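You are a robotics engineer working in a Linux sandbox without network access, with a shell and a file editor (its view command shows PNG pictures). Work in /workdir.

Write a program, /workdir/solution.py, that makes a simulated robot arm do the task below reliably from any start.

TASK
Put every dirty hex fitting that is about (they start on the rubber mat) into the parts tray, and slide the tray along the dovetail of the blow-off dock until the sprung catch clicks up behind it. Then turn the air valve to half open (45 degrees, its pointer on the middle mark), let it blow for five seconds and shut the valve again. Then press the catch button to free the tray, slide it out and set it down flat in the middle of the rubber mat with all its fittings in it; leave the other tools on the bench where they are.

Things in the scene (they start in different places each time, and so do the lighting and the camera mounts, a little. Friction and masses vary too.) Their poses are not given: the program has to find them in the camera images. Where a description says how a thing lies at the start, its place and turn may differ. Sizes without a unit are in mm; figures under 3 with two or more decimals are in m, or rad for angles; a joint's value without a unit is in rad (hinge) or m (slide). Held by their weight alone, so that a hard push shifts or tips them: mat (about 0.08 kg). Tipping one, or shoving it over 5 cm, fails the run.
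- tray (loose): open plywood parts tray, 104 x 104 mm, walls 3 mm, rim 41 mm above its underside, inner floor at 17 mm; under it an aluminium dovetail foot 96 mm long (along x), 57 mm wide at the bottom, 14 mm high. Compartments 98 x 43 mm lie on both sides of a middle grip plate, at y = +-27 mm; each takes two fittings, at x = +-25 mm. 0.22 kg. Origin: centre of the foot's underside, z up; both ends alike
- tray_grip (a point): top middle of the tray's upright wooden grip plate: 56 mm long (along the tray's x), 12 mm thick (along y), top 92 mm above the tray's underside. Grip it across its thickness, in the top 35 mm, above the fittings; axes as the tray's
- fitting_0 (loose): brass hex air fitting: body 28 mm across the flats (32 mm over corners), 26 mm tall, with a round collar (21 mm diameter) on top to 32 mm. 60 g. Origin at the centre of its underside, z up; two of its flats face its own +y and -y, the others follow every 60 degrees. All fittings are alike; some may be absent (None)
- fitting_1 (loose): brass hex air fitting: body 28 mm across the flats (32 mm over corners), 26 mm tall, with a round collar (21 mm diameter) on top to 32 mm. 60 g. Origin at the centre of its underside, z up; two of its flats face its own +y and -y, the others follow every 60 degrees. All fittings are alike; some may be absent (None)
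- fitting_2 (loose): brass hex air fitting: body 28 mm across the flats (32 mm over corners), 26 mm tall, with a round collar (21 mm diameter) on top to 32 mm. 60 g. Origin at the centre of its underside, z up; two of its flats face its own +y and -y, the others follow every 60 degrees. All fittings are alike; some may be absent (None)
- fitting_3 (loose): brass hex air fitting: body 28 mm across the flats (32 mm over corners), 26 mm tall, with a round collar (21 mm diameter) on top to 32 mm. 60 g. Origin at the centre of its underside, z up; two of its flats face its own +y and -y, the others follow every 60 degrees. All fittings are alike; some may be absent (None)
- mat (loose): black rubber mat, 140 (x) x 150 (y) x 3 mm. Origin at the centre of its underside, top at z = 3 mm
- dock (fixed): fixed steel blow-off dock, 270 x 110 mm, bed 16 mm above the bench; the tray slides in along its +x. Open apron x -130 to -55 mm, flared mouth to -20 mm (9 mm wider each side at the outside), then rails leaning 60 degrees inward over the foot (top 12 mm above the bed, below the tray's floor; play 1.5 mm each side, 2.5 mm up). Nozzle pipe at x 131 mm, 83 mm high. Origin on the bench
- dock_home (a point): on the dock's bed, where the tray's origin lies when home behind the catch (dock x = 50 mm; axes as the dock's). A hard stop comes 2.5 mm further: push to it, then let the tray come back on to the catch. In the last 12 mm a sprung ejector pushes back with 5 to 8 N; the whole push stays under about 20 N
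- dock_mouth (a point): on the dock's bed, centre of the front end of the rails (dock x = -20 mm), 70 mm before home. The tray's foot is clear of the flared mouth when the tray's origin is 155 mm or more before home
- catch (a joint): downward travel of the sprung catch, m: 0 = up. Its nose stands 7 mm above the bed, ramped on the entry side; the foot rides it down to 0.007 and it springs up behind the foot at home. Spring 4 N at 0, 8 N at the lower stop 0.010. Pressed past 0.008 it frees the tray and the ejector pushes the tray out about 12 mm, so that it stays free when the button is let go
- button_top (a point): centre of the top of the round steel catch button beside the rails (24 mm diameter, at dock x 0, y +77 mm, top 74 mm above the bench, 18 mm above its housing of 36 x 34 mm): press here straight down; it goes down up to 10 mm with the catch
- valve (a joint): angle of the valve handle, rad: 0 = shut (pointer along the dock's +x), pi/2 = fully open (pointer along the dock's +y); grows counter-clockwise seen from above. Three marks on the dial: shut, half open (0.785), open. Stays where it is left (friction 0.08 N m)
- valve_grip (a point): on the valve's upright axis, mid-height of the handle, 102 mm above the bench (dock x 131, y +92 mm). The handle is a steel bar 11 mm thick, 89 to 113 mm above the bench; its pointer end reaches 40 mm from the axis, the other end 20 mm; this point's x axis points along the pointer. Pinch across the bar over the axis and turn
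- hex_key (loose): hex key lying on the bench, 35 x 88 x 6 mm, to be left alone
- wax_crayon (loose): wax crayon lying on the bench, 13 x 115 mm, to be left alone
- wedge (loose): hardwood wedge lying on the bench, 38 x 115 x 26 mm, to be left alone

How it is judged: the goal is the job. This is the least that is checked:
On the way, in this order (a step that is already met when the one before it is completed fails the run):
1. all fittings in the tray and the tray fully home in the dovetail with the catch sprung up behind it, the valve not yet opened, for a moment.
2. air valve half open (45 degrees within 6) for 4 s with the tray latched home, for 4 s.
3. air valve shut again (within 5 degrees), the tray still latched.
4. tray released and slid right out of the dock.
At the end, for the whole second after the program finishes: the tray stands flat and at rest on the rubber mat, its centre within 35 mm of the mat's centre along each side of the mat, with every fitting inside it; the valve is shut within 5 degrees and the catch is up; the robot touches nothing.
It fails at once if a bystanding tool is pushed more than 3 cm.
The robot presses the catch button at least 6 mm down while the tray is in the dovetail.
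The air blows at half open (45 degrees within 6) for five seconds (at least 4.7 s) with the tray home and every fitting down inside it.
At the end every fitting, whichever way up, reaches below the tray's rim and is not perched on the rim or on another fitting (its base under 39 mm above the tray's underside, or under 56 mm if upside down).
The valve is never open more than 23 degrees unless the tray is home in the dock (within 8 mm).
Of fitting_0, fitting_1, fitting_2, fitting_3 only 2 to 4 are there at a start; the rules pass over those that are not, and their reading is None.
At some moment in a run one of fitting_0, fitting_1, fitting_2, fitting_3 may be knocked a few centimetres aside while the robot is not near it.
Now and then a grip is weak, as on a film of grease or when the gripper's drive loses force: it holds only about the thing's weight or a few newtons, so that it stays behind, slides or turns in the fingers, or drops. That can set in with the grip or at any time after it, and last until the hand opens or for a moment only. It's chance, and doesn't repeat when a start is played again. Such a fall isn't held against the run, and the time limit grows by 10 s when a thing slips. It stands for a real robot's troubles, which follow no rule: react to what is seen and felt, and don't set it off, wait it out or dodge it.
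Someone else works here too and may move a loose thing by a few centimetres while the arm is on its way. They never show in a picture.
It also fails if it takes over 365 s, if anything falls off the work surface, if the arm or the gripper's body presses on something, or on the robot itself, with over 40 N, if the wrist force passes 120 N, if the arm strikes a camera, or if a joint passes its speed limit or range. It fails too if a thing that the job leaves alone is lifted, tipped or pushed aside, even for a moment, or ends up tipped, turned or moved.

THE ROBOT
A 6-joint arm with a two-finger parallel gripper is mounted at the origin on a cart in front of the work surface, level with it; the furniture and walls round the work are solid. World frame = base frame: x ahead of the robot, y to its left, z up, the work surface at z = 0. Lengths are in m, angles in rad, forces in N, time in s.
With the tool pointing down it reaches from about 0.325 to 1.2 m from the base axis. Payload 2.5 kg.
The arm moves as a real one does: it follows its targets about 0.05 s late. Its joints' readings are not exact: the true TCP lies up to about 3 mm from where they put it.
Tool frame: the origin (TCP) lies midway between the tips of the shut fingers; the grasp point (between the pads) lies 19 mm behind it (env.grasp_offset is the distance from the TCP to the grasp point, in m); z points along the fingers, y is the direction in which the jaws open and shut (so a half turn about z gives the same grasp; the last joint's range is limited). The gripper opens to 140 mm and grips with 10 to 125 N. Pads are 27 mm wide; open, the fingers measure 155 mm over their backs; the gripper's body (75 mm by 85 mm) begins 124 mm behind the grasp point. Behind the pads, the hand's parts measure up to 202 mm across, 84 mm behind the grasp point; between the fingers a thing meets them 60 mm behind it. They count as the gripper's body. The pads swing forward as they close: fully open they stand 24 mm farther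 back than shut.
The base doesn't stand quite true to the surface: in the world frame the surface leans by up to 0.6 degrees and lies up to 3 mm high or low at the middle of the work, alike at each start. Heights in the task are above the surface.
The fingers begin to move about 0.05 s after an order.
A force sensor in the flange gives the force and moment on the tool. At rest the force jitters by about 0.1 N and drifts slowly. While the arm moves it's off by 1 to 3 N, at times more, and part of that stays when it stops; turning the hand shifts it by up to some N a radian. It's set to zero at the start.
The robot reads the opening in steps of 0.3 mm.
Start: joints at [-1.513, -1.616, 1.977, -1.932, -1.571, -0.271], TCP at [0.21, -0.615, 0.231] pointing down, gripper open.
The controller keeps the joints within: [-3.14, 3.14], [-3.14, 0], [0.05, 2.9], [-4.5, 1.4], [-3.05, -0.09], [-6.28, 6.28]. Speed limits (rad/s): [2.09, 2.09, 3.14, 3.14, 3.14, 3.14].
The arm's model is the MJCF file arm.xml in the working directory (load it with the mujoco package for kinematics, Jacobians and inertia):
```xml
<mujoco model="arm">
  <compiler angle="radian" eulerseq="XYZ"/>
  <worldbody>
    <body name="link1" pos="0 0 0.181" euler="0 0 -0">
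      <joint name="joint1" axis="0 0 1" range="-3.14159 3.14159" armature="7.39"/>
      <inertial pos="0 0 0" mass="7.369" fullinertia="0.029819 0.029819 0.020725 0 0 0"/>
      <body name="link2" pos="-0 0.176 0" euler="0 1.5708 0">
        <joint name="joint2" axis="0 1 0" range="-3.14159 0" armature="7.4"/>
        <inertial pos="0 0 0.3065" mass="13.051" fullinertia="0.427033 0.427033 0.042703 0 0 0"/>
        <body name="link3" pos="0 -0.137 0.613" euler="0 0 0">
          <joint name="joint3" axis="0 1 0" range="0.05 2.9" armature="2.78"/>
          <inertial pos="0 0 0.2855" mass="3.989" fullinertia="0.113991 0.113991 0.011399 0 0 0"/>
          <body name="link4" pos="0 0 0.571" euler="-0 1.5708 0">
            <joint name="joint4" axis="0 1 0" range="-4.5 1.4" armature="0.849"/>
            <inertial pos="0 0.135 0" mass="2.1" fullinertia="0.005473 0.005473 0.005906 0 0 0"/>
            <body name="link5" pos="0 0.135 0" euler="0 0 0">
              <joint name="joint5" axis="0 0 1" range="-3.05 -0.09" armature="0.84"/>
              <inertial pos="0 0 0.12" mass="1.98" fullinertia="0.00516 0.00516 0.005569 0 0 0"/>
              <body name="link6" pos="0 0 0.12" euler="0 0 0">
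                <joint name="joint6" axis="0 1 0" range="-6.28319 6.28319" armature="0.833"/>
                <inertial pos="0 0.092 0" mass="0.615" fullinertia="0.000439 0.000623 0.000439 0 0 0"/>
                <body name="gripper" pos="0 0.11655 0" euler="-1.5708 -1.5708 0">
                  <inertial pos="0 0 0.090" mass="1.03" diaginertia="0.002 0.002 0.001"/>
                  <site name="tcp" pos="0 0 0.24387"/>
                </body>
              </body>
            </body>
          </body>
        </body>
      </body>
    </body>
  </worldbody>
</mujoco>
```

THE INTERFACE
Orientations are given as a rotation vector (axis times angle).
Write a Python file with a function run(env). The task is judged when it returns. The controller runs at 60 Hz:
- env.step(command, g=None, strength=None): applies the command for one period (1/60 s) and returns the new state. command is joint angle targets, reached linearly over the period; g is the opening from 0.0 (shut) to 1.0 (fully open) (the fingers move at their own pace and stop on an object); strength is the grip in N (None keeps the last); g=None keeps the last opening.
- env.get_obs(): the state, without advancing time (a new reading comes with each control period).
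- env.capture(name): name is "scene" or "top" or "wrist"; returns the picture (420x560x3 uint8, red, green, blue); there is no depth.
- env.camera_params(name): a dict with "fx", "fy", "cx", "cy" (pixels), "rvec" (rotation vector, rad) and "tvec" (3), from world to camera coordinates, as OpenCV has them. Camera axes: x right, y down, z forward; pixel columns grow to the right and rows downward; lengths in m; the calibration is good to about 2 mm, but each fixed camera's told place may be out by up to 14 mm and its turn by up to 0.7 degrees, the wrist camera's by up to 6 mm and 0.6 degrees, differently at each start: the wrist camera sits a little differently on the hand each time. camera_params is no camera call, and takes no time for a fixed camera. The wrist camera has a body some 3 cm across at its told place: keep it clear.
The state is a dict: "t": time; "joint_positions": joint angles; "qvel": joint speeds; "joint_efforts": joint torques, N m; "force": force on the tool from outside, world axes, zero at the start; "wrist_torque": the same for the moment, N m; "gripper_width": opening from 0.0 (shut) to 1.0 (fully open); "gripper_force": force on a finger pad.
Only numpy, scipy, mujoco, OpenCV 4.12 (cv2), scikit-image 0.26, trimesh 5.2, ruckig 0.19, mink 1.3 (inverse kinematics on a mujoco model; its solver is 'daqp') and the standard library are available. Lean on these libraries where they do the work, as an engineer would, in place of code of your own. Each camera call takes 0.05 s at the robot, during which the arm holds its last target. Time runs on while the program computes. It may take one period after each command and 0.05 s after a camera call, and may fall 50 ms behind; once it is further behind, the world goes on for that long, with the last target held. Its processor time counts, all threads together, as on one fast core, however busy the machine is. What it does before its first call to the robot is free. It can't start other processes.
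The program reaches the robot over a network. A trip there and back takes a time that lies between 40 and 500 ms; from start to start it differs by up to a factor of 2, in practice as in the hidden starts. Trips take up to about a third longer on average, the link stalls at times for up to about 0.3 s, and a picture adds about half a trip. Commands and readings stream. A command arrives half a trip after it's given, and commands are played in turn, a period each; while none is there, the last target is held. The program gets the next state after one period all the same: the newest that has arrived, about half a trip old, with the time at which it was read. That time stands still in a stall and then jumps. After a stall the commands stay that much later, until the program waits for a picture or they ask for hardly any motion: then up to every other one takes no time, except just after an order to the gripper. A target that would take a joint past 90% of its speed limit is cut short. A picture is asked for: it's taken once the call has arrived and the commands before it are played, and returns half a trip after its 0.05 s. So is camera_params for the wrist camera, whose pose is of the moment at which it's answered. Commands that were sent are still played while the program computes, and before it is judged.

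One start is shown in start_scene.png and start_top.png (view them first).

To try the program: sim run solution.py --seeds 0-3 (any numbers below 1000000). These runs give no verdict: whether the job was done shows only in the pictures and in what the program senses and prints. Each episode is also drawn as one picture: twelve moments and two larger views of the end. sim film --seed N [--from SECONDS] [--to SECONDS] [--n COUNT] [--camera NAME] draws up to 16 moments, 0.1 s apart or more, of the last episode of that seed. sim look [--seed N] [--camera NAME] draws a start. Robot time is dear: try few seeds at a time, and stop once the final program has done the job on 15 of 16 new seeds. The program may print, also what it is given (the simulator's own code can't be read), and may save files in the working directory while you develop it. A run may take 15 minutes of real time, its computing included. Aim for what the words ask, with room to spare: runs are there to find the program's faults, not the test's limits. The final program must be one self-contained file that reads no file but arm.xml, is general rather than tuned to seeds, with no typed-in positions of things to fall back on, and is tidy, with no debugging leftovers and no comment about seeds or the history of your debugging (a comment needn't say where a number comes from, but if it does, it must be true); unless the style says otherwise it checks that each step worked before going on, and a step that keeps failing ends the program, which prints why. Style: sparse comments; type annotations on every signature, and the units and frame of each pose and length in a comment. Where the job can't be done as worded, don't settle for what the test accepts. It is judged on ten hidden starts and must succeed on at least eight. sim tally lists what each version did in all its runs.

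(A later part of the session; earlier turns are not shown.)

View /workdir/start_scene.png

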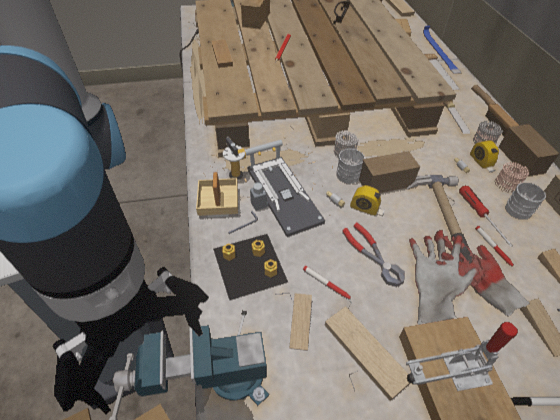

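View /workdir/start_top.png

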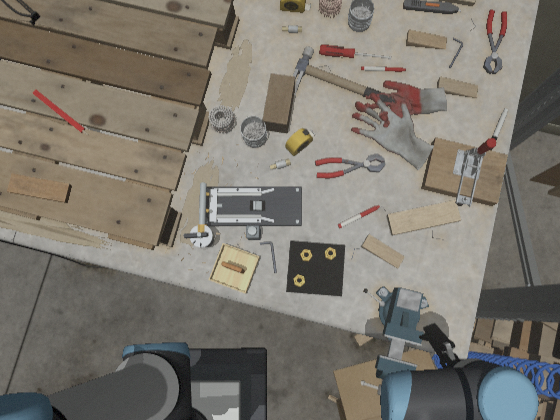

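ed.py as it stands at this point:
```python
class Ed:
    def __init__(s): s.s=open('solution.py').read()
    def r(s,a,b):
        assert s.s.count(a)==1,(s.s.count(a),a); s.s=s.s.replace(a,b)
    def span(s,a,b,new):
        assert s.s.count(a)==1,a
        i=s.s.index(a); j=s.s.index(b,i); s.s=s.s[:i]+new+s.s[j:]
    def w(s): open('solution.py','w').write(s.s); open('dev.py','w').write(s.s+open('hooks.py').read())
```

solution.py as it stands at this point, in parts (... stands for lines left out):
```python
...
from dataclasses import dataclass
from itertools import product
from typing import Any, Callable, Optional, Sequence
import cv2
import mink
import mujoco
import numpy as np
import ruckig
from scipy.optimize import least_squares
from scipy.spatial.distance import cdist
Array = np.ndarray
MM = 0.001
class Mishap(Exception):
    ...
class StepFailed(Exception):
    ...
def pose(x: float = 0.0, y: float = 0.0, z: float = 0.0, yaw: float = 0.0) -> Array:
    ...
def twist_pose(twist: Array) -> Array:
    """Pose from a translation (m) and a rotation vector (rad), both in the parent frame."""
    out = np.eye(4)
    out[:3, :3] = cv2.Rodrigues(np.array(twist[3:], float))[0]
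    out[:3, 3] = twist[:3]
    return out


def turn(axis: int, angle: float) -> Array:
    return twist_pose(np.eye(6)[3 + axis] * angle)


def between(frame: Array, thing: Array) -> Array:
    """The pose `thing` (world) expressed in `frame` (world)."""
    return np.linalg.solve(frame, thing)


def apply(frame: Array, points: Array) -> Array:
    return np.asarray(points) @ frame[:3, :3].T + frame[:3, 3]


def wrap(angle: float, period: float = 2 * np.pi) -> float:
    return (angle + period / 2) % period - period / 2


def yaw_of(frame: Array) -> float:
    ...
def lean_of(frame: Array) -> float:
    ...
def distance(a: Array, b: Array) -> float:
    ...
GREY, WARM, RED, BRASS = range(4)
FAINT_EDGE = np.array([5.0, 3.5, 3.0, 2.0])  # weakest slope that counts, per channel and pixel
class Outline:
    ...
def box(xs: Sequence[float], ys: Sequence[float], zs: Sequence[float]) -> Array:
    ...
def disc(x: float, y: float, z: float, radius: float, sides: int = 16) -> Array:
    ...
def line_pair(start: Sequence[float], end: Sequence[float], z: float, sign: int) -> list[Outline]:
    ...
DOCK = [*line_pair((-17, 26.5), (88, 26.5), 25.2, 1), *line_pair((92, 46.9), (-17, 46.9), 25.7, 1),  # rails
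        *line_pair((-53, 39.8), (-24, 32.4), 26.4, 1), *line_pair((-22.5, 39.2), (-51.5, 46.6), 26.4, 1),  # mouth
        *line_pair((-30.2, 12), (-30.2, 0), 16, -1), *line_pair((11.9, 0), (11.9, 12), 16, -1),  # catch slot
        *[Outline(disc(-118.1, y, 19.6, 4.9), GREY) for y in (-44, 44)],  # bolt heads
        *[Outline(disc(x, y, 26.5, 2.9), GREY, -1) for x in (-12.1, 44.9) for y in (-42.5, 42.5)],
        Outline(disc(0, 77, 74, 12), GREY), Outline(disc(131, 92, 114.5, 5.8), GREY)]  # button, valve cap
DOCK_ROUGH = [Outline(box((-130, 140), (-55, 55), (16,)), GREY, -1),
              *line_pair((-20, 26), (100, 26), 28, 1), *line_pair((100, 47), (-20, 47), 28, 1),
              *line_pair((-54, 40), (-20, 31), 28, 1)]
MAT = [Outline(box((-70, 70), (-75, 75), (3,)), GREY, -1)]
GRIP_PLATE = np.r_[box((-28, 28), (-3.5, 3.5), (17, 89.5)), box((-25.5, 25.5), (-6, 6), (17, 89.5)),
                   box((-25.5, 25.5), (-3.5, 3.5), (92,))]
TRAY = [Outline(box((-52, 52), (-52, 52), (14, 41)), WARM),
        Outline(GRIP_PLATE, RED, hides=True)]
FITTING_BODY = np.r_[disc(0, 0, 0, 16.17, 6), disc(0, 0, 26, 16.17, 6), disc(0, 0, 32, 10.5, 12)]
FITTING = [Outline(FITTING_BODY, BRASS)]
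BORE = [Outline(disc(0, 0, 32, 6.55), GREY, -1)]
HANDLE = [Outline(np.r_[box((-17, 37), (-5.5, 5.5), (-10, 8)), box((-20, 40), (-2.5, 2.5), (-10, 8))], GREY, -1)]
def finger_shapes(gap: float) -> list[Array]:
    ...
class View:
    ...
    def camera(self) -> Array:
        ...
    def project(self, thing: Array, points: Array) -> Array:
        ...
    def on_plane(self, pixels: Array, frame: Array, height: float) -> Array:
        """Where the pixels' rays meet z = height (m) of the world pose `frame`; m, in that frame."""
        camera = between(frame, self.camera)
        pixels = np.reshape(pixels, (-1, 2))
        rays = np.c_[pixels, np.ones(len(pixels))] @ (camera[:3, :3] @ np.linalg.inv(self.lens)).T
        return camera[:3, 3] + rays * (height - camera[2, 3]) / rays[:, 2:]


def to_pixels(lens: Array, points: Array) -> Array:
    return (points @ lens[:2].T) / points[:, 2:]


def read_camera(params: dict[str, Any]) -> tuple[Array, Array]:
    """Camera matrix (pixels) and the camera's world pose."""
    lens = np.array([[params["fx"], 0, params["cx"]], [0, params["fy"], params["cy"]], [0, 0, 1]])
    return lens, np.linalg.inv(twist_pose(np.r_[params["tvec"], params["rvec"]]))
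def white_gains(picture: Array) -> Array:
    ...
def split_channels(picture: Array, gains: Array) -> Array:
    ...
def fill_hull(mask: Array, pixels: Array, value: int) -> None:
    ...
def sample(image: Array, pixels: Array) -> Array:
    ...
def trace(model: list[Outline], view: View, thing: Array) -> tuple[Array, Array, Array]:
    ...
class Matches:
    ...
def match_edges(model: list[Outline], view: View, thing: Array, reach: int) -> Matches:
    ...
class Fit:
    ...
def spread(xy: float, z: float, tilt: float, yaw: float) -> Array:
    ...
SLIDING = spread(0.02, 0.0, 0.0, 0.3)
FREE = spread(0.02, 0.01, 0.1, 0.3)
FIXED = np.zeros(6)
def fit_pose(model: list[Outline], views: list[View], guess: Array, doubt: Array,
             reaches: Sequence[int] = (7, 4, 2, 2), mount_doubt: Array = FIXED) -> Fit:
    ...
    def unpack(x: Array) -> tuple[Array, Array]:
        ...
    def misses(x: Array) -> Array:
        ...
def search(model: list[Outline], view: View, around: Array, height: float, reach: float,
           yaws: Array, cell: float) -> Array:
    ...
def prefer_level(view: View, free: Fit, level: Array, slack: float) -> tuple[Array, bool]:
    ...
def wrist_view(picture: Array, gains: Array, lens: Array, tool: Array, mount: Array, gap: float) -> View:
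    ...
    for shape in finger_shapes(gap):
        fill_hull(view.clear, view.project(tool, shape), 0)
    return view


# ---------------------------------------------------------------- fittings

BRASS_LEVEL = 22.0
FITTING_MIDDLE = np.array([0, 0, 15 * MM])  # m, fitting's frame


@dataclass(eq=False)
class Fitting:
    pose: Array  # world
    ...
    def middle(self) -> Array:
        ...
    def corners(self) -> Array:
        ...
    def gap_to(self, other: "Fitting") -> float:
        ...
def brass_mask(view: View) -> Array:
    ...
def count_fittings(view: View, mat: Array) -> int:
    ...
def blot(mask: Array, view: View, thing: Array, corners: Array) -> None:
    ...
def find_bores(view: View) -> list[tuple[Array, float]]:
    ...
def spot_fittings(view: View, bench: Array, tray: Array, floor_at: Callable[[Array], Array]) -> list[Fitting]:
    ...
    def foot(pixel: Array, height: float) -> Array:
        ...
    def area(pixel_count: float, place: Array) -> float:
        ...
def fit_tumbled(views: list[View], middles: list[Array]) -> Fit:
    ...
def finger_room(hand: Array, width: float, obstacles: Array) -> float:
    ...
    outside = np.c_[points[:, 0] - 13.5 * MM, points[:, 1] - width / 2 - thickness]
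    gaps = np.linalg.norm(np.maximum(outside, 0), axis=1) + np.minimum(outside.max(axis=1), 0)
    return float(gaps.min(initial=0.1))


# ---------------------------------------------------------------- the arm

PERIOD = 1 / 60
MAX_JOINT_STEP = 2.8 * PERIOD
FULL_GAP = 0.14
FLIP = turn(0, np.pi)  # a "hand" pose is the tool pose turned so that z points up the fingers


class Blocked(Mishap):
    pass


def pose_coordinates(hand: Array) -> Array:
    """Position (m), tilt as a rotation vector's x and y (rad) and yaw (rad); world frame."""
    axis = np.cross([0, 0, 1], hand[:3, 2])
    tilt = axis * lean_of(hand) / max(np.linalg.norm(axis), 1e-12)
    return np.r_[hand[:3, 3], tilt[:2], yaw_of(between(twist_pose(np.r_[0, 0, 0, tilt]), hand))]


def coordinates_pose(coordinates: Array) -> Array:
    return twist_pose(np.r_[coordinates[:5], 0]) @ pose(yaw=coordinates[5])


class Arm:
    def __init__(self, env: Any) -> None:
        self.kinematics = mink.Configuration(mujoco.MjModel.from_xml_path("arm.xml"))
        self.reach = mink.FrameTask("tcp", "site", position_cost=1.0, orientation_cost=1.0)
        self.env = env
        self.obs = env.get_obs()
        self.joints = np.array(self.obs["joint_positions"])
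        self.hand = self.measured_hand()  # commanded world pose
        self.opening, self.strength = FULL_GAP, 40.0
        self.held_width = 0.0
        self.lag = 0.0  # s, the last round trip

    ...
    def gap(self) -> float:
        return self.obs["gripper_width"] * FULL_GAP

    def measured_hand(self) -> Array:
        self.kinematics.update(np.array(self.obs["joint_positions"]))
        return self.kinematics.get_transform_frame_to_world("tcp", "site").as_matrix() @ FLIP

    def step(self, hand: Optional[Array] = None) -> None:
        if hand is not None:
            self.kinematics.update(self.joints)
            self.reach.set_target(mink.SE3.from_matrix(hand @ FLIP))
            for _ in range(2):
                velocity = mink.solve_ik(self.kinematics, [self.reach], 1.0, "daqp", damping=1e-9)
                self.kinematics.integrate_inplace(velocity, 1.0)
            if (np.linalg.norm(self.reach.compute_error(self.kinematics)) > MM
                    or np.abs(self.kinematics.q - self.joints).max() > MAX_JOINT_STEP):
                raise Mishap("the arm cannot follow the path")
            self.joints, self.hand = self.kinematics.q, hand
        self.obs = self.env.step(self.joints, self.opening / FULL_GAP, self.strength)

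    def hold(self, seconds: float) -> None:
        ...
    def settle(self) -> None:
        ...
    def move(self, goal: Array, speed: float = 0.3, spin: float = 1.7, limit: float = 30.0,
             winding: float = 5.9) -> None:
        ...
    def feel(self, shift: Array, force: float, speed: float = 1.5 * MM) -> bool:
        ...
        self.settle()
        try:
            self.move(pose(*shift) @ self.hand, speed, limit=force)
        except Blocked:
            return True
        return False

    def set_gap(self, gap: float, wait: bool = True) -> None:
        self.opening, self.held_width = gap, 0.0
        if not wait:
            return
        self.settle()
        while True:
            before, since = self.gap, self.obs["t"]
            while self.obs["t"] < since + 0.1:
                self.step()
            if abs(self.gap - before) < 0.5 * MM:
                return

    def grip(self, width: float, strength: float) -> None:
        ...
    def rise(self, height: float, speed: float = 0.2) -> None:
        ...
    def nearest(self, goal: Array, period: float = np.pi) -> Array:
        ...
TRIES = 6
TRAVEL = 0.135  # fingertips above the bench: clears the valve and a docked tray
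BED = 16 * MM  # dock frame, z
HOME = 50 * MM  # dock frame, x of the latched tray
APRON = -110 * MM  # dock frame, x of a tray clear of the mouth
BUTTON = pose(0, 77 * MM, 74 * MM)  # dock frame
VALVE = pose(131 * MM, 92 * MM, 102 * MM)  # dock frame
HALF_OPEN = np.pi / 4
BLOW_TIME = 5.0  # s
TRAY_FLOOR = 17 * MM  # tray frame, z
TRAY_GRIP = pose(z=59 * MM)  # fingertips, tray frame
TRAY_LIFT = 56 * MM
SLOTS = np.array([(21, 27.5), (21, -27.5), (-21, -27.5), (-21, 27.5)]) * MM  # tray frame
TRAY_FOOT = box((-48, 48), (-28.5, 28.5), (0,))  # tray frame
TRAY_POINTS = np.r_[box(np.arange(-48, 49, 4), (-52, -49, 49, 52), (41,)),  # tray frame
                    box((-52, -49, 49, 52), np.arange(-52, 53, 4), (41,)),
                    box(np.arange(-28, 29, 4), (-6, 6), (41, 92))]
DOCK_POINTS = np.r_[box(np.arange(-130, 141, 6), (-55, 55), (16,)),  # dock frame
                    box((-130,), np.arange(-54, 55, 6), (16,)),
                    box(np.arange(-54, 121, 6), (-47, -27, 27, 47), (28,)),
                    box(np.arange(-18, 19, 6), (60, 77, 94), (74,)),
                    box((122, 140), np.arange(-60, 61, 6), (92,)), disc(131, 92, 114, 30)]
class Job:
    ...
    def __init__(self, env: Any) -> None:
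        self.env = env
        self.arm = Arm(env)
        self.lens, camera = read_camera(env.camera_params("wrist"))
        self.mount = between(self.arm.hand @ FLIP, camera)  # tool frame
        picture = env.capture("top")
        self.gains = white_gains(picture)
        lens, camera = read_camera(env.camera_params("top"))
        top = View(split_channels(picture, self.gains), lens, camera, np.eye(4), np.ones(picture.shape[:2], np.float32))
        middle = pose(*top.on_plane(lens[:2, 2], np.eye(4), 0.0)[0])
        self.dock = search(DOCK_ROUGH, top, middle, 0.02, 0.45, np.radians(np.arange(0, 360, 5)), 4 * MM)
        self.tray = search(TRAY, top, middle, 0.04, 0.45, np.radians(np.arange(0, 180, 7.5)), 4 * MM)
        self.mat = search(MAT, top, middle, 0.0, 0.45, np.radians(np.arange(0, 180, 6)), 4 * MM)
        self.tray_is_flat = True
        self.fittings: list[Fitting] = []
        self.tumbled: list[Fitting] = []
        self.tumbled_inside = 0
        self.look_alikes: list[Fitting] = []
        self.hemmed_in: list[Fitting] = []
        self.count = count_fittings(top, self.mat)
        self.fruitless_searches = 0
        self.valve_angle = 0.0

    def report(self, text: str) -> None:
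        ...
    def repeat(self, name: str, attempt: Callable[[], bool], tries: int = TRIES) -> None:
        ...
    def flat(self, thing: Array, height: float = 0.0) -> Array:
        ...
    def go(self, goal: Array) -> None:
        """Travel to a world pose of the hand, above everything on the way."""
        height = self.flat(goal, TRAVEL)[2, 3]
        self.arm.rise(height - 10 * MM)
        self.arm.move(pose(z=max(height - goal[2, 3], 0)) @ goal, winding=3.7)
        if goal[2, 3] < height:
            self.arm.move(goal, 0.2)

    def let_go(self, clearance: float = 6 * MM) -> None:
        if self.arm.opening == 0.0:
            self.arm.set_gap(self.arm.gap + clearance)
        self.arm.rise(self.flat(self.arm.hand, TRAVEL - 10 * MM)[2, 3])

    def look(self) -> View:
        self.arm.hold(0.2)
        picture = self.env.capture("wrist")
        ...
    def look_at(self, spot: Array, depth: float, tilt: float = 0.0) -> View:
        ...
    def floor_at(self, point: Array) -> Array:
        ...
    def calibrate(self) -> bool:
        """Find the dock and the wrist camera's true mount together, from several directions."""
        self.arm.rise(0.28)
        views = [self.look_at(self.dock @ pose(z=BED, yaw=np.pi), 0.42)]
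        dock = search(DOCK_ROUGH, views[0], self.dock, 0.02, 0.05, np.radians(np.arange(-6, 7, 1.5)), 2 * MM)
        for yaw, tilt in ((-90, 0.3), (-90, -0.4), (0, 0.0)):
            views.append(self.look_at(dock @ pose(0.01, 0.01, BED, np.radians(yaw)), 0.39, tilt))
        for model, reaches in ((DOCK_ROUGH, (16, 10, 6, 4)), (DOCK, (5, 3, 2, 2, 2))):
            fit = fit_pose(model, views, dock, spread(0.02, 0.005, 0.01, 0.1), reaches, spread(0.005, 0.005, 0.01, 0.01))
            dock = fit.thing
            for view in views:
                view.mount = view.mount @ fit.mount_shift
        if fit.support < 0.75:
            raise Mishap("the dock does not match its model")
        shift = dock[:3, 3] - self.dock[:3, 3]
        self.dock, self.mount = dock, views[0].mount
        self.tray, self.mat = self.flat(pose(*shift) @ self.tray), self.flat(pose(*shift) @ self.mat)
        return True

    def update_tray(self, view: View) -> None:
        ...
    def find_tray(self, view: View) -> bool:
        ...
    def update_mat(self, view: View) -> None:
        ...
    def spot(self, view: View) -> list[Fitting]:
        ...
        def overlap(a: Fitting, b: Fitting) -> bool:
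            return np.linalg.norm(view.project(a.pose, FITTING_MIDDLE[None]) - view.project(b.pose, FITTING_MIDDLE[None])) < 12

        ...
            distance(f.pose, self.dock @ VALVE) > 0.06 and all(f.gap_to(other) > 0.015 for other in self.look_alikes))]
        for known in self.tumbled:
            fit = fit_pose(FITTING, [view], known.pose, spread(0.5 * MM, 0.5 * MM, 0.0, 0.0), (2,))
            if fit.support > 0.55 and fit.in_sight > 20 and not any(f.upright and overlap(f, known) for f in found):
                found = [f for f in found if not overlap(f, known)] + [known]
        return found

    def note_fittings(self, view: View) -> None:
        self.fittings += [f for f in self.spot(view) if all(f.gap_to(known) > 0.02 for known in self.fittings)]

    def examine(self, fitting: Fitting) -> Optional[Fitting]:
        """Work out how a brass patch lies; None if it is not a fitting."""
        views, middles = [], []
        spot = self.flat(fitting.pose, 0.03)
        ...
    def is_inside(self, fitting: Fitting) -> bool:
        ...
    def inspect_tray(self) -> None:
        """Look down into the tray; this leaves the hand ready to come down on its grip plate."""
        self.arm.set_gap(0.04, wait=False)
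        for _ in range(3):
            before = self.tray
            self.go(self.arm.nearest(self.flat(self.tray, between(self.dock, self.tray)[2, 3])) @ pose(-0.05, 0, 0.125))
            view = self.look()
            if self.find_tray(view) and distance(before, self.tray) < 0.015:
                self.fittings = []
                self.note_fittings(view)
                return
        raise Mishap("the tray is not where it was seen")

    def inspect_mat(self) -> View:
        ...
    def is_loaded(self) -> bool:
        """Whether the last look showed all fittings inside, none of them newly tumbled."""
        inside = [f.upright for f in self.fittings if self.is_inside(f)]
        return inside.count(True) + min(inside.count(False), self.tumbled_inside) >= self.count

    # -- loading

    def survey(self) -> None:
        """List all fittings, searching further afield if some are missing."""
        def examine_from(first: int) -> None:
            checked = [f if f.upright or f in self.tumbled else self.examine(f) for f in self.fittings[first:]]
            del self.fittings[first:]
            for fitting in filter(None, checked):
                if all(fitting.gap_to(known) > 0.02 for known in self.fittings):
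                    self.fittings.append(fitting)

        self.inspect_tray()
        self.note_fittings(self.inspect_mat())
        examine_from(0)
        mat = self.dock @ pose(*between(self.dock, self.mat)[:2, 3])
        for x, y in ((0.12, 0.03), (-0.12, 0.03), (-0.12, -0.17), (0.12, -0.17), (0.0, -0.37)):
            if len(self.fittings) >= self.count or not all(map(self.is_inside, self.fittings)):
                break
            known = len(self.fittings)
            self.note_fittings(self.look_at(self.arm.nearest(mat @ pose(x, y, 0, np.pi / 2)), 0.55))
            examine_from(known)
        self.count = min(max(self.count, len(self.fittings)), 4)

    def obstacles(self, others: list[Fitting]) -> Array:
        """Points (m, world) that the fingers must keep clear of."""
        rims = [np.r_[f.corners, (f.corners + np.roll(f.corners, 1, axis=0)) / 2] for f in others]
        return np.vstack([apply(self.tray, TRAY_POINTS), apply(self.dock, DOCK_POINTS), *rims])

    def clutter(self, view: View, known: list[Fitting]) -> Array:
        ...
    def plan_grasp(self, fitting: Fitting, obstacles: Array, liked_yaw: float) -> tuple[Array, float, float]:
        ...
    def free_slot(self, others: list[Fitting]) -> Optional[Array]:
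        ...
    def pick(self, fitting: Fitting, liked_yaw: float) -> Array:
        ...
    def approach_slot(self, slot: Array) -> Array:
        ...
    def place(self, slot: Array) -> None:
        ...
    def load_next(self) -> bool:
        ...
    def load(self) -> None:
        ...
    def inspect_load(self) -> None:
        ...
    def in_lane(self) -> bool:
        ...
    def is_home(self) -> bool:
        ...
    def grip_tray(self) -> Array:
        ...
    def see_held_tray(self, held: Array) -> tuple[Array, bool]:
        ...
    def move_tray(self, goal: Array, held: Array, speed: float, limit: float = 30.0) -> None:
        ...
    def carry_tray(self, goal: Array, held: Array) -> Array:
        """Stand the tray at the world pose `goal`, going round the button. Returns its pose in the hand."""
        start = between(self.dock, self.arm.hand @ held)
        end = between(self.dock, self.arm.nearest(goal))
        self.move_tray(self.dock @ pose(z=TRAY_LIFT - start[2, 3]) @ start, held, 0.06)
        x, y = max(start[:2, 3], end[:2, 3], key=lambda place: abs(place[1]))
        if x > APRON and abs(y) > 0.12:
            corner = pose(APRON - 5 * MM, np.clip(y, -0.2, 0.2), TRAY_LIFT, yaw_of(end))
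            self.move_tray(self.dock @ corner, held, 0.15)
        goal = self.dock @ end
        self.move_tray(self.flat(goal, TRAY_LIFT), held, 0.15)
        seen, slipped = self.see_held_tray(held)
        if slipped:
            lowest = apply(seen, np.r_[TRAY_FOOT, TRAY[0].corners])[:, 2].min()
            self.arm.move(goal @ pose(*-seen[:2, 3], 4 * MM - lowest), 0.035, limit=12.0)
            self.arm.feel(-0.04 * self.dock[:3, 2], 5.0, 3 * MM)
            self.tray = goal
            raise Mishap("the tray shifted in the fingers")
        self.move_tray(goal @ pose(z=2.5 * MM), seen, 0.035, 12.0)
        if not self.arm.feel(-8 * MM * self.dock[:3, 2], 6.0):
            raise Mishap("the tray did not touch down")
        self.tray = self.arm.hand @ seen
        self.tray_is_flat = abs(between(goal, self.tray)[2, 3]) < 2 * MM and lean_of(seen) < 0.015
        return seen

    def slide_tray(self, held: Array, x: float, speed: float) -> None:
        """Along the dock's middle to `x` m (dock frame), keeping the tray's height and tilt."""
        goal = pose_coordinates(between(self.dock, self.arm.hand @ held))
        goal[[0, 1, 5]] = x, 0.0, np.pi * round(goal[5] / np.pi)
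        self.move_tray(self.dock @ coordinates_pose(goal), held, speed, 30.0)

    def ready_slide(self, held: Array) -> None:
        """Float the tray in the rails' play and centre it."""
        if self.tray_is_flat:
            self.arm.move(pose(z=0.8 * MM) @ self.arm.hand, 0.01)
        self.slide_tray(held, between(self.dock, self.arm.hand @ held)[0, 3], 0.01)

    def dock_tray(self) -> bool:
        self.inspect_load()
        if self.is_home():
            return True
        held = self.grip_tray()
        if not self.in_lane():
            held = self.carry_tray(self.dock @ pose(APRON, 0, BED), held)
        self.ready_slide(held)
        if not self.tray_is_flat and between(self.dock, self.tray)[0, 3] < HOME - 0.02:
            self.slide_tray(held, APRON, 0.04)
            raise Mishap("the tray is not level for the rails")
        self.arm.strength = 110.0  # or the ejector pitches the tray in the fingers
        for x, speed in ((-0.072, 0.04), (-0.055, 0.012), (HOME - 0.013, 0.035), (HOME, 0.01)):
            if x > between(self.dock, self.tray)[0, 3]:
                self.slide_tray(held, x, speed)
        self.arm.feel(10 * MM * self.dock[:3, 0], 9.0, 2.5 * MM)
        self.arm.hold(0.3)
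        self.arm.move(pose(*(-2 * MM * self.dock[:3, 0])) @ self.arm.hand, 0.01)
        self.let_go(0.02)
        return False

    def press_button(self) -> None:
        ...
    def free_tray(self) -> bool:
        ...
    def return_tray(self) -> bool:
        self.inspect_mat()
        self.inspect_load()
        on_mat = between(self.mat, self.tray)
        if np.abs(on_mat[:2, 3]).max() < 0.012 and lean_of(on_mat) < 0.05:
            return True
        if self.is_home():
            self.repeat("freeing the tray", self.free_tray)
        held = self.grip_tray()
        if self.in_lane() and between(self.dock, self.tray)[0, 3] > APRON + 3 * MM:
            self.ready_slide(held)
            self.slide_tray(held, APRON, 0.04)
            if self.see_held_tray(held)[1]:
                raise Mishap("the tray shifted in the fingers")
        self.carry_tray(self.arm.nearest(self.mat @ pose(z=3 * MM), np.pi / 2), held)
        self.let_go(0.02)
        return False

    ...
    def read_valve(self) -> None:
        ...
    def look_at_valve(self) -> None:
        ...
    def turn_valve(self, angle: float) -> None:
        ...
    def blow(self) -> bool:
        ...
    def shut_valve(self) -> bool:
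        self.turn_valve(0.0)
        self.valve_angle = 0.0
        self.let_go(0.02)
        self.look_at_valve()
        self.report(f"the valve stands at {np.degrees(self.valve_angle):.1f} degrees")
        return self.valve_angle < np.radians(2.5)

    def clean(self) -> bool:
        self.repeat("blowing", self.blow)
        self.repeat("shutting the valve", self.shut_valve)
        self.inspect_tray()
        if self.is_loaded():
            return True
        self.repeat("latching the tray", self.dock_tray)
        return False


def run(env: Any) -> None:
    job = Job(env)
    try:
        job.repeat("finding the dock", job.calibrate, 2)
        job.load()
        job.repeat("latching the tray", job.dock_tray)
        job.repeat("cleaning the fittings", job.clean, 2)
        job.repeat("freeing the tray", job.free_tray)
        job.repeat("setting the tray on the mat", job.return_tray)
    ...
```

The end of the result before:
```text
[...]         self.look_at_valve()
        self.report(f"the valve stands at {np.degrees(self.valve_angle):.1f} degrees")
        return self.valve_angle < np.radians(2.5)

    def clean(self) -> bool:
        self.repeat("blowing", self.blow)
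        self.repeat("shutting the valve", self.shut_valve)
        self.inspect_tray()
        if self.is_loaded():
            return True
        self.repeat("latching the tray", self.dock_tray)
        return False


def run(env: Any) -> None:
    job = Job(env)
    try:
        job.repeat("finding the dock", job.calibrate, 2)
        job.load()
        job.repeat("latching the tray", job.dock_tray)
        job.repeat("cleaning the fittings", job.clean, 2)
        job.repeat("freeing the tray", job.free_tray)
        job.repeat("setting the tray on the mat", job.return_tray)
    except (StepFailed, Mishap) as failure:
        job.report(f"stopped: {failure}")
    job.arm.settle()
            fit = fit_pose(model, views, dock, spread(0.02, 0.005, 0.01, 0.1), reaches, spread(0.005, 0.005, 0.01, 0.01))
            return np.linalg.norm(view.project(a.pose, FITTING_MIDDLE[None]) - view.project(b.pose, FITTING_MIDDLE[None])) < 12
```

```bash
cd /workdir; python - <<'E'
from ed import Ed
e=Ed()
e.span("    def survey(self)","    def obstacles",'''    def examine_new(self) -> None:
        """Replace unexamined brass patches by the fittings they are, as far as fittings are missing."""
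        patches = [f for f in self.fittings if not f.upright and f not in self.tumbled]
        self.fittings = [f for f in self.fittings if f not in patches]
        for patch in patches:
            if len(self.fittings) < self.count and (fitting := self.examine(patch)):
                self.note_fittings([fitting])

    def survey(self) -> None:
        """List the fittings, searching further afield if the missing ones are not near the mat."""
        self.inspect_tray()
        in_tray = sum(f.upright and self.is_inside(f) for f in self.fittings)
        seen = self.spot(self.inspect_mat())
        self.count = max(self.count, in_tray + sum(f.upright and not self.is_inside(f) for f in seen))
        self.note_fittings(seen)
        self.examine_new()
        mat = self.dock @ pose(*between(self.dock, self.mat)[:2, 3])
        for x, y in SEARCH_OFFSETS:
            if len(self.fittings) >= self.count or not all(map(self.is_inside, self.fittings)):
                break
            self.note_fittings(self.spot(self.look_at(self.arm.nearest(mat @ pose(x, y, 0, np.pi / 2)), 0.55)))
            self.examine_new()

''')
e.r('''    def note_fittings(self, view: View) -> None:
        self.fittings += [f for f in self.spot(view) if all''','''    def note_fittings(self, seen: list[Fitting]) -> None:
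        self.fittings += [f for f in seen if all''')
e.r('''                self.fittings = []
                self.note_fittings(view)
''','''                self.fittings = self.spot(view)
''')
e.r("TRAY_FOOT = box","SEARCH_OFFSETS = ((0.12, 0.03), (-0.12, 0.03), (-0.12, -0.17), (0.12, -0.17), (0.0, -0.37))  # from the mat, dock axes\nTRAY_FOOT = box")
e.span("    def clean(self)","\n\ndef run",'''    def clean(self) -> bool:
        """Blow the fittings off; not done if one has left the tray meanwhile."""
        try:
            self.repeat("blowing", self.blow)
        finally:
            self.repeat("shutting the valve", self.shut_valve)
        self.inspect_tray()
        if not self.is_loaded():
            self.survey()
            if not all(map(self.is_inside, self.fittings)):
                self.repeat("latching the tray", self.dock_tray)
                return False
        return True
''')
e.r('''        if np.abs(on_mat[:2, 3]).max() < 0.012 and lean_of(on_mat) < 0.05:
''','''        if np.abs(on_mat[:2, 3]).max() < 0.012 and lean_of(on_mat) < 0.05:
            self.report(f"the tray stands {distance(self.mat, self.tray) / MM:.1f} mm from the mat's middle, "
                        f"with {sum(map(self.is_inside, self.fittings))} of {self.count} fittings seen in it")
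''')
e.r('''        if self.is_home():
            return True
''','''        if self.is_home():  # with the hand off it, only the catch can hold it there against the ejector
            return True
''')
e.r('''            return np.linalg.norm(view.project(a.pose, FITTING_MIDDLE[None]) - view.project(b.pose, FITTING_MIDDLE[None])) < 12''','''            first, second = view.project(np.eye(4), np.array([a.middle, b.middle]))
            return np.linalg.norm(first - second) < 12''')
e.r('''            fit = fit_pose(model, views, dock, spread(0.02, 0.005, 0.01, 0.1), reaches, spread(0.005, 0.005, 0.01, 0.01))''','''            fit = fit_pose(model, views, dock, spread(0.02, 0.005, 0.01, 0.1), reaches,
                           mount_doubt=spread(0.005, 0.005, 0.01, 0.01))''')
e.r("FULL_GAP = 0.14\n","FULL_GAP = 0.14  # m\n")
e.r("PERIOD = 1 / 60\nMAX_JOINT_STEP = 2.8 * PERIOD","PERIOD = 1 / 60  # s\nMAX_JOINT_STEP = 2.8 * PERIOD  # rad")
e.r("TRAY_LIFT = 56 * MM","TRAY_LIFT = 56 * MM  # dock frame, z of a carried tray")
e.r("TRIES = 6\n","# Poses and lengths below are in m.\nTRIES = 6\n")
e.r("HALF_OPEN = np.pi / 4","HALF_OPEN = np.pi / 4  # rad")
e.r("BRASS_LEVEL = 22.0","BRASS_LEVEL = 22.0  # between plywood and brass in the BRASS channel")
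e.r("class Blocked(Mishap):\n    pass",'class Blocked(Mishap):\n    """A move met more force than it allows."""')
e.r('''def turn(axis: int, angle: float) -> Array:
''','''def turn(axis: int, angle: float) -> Array:
    """Turn (rad) about axis 0, 1 or 2 of the frame it is multiplied on to."""
''')
e.r('''def apply(frame: Array, points: Array) -> Array:
''','''def apply(frame: Array, points: Array) -> Array:
    """Points (m) given in `frame`, expressed in its parent frame."""
''')
e.r('''def to_pixels(lens: Array, points: Array) -> Array:
''','''def to_pixels(lens: Array, points: Array) -> Array:
    """`points` are in m, camera frame."""
''')
e.r('''def pose_coordinates(hand: Array) -> Array:
    """Position (m), tilt as a rotation vector's x and y (rad) and yaw (rad); world frame."""
    axis = np.cross([0, 0, 1], hand[:3, 2])
    tilt = axis * lean_of(hand) / max(np.linalg.norm(axis), 1e-12)
    return np.r_[hand[:3, 3], tilt[:2], yaw_of(between(twist_pose(np.r_[0, 0, 0, tilt]), hand))]


def coordinates_pose(coordinates: Array) -> Array:
''','''def pose_coordinates(frame: Array) -> Array:
    """Position (m), tilt as a rotation vector's x and y (rad) and yaw (rad), in the parent frame."""
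    axis = np.cross([0, 0, 1], frame[:3, 2])
    tilt = axis * lean_of(frame) / max(np.linalg.norm(axis), 1e-12)
    return np.r_[frame[:3, 3], tilt[:2], yaw_of(between(twist_pose(np.r_[0, 0, 0, tilt]), frame))]


def coordinates_pose(coordinates: Array) -> Array:
    """The inverse of pose_coordinates."""
''')
e.r("        self.opening, self.strength = FULL_GAP, 40.0\n        self.held_width = 0.0\n","        self.opening, self.strength = FULL_GAP, 40.0  # m, N\n        self.held_width = 0.0  # m, zero unless something is held\n")
e.r('''Optional[Array] = None) -> None:
''','''Optional[Array] = None) -> None:
        """One period, towards the world pose `hand` or holding the last one."""
''')
e.r('''    def set_gap(self, gap: float, wait: bool = True) -> None:
''','''    def set_gap(self, gap: float, wait: bool = True) -> None:
        """Order the fingers to `gap` m apart."""
''')
e.r('''clearance: float = 6 * MM) -> None:
''','''clearance: float = 6 * MM) -> None:
        """Open by `clearance` m if the fingers are shut on something, and rise clear."""
''')
e.r('''    def ready_slide(self, held: Array) -> None:
        """Float the tray in the rails' play and centre it."""''','''    def ready_slide(self, held: Array) -> None:
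        """Float the tray (at `held`, hand frame) in the rails' play and centre it."""''')
e.r('''"""Along the dock's middle to `x` m (dock frame), keeping the tray's height and tilt."""''','''"""Slide the tray (at `held`, hand frame) along the dock's middle to `x` m (dock frame),
        keeping its height and tilt."""''')
e.r('''"""Stand the tray at the world pose `goal`, going round the button. Returns its pose in the hand."""''','''"""Stand the tray (at `held`, hand frame) at the world pose `goal`, going round the button.
        Returns its pose in the hand's frame as last seen."""''')
e.r('''        self.tumbled: list[Fitting] = []
        self.tumbled_inside = 0
        self.look_alikes: list[Fitting] = []
        self.hemmed_in: list[Fitting] = []
''','''        self.tumbled: list[Fitting] = []  # not upright, pose known
        self.tumbled_inside = 0
        self.look_alikes: list[Fitting] = []  # brass patches that are not fittings
        self.hemmed_in: list[Fitting] = []  # no room for the fingers: take the others first
''')
e.w()
E
awk 'length>120' solution.py; python -m pyflakes solution.py 2>&1 | head -3; sim run solution.py --seeds 100-107 | grep -v -E ": done$|drawn|are in the tray"
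```

```text
seed 100: ran (181.37 s, 8.25 s of it while the program computed)
  peaks (forces smoothed over 0.04 s; joint_speed as a share of its limit): {'wrist_N': 19.51, 'joint_speed': 0.61}; upsets: ['fitting_3 knocked at 6.8 s']
  printed:
     133.2 s  blowing at 45.3 degrees
     141.5 s  the valve stands at 0.1 degrees
     179.1 s  the tray stands 0.2 mm from the mat's middle, with 4 of 4 fittings seen in it
seed 101: ran (191.4 s, 8.36 s of it while the program computed)
  peaks (forces smoothed over 0.04 s; joint_speed as a share of its limit): {'wrist_N': 25.28, 'joint_speed': 0.6}; upsets: ['fitting_0 knocked at 26.6 s']
  printed:
     140.7 s  blowing at 45.8 degrees
     149.1 s  the valve stands at 0.6 degrees
     188.9 s  the tray stands 0.8 mm from the mat's middle, with 4 of 4 fittings seen in it
seed 102: ran (164.15 s, 6.78 s of it while the program computed)
  peaks (forces smoothed over 0.04 s; joint_speed as a share of its limit): {'wrist_N': 41.52, 'joint_speed': 0.58}; upsets: ['tray was moved 26 mm at 8.3 s', 'fitting_2 knocked at 9.1 s']
  printed:
     115.6 s  blowing at 45.4 degrees
     123.9 s  the valve stands at 0.4 degrees
     161.7 s  the tray stands 0.4 mm from the mat's middle, with 3 of 3 fittings seen in it
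seed 103: ran (139.99 s, 5.44 s of it while the program computed)
  peaks (forces smoothed over 0.04 s; joint_speed as a share of its limit): {'wrist_N': 18.73, 'joint_speed': 0.57}; upsets: ['fitting_2 knocked at 33.7 s']
  printed:
      90.9 s  blowing at 44.9 degrees
      99.2 s  the valve stands at 0.4 degrees
     137.6 s  the tray stands 0.4 mm from the mat's middle, with 2 of 2 fittings seen in it
seed 104: ran (128.64 s, 10.09 s of it while the program computed)
  peaks (forces smoothed over 0.04 s; joint_speed as a share of its limit): {'wrist_N': 6.82, 'joint_speed': 0.62}; upsets: ['fitting_0 knocked at 24.3 s']
  printed:
      21.8 s  loading the fittings: there is no room for the fingers beside the fitting
      31.2 s  loading the fittings: there is no room for the fingers beside the fitting
      40.3 s  loading the fittings: there is no room for the fingers beside the fitting
      49.5 s  loading the fittings: there is no room for the fingers beside the fitting
      59.2 s  loading the fittings: there is no room for the fingers beside the fitting
      68.2 s  loading the fittings: there is no room for the fingers beside the fitting
      77.7 s  loading the fittings: there is no room for the fingers beside the fitting
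      87.1 s  loading the fittings: there is no room for the fingers beside the fitting
      96.6 s  loading the fittings: there is no room for the fingers beside the fitting
     105.9 s  loading the fittings: there is no room for the fingers beside the fitting
     115.5 s  loading the fittings: there is no room for the fingers beside the fitting
     125.2 s  loading the fittings: there is no room for the fingers beside the fitting
     126.2 s  stopped: loading the fittings failed after 12 tries: there is no room for the fingers beside the fitting
seed 105: ran (181.58 s, 7.49 s of it while the program computed)
  peaks (forces smoothed over 0.04 s; joint_speed as a share of its limit): {'wrist_N': 6.64, 'joint_speed': 0.57}; upsets: ['tray was moved 29 mm at 9.5 s', 'fitting_1 knocked at 29.2 s']
  printed:
      42.1 s  loading the fittings: the fitting no longer lies as it did
      78.3 s  loading the fittings: the fitting no longer lies as it did
      90.9 s  loading the fittings: the fitting no longer lies as it did
     103.2 s  loading the fittings: the fitting no longer lies as it did
     115.7 s  loading the fittings: the fitting no longer lies as it did
     128.3 s  loading the fittings: the fitting no longer lies as it did
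     140.8 s  loading the fittings: the fitting no longer lies as it did
     153.5 s  loading the fittings: the fitting no longer lies as it did
     166.0 s  loading the fittings: the fitting no longer lies as it did
     178.6 s  loading the fittings: the fitting no longer lies as it did
     179.4 s  stopped: loading the fittings failed after 12 tries: the fitting no longer lies as it did
seed 106: ran (185.69 s, 7.44 s of it while the program computed)
  peaks (forces smoothed over 0.04 s; joint_speed as a share of its limit): {'wrist_N': 40.53, 'joint_speed': 0.64}; upsets: ['fitting_1 knocked at 37.7 s']
  printed:
     135.0 s  blowing at 45.4 degrees
     143.4 s  the valve stands at 0.4 degrees
     183.2 s  the tray stands 0.6 mm from the mat's middle, with 4 of 4 fittings seen in it
seed 107: ran (176.63 s, 6.61 s of it while the program computed)
  peaks (forces smoothed over 0.04 s; joint_speed as a share of its limit): {'wrist_N': 25.96, 'joint_speed': 0.57}; upsets: ['fitting_2 knocked at 42.9 s']
  printed:
     124.1 s  blowing at 44.8 degrees
     132.5 s  the valve stands at 0.2 degrees
     174.0 s  the tray stands 0.2 mm from the mat's middle, with 3 of 3 fittings seen in it
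8 run
```

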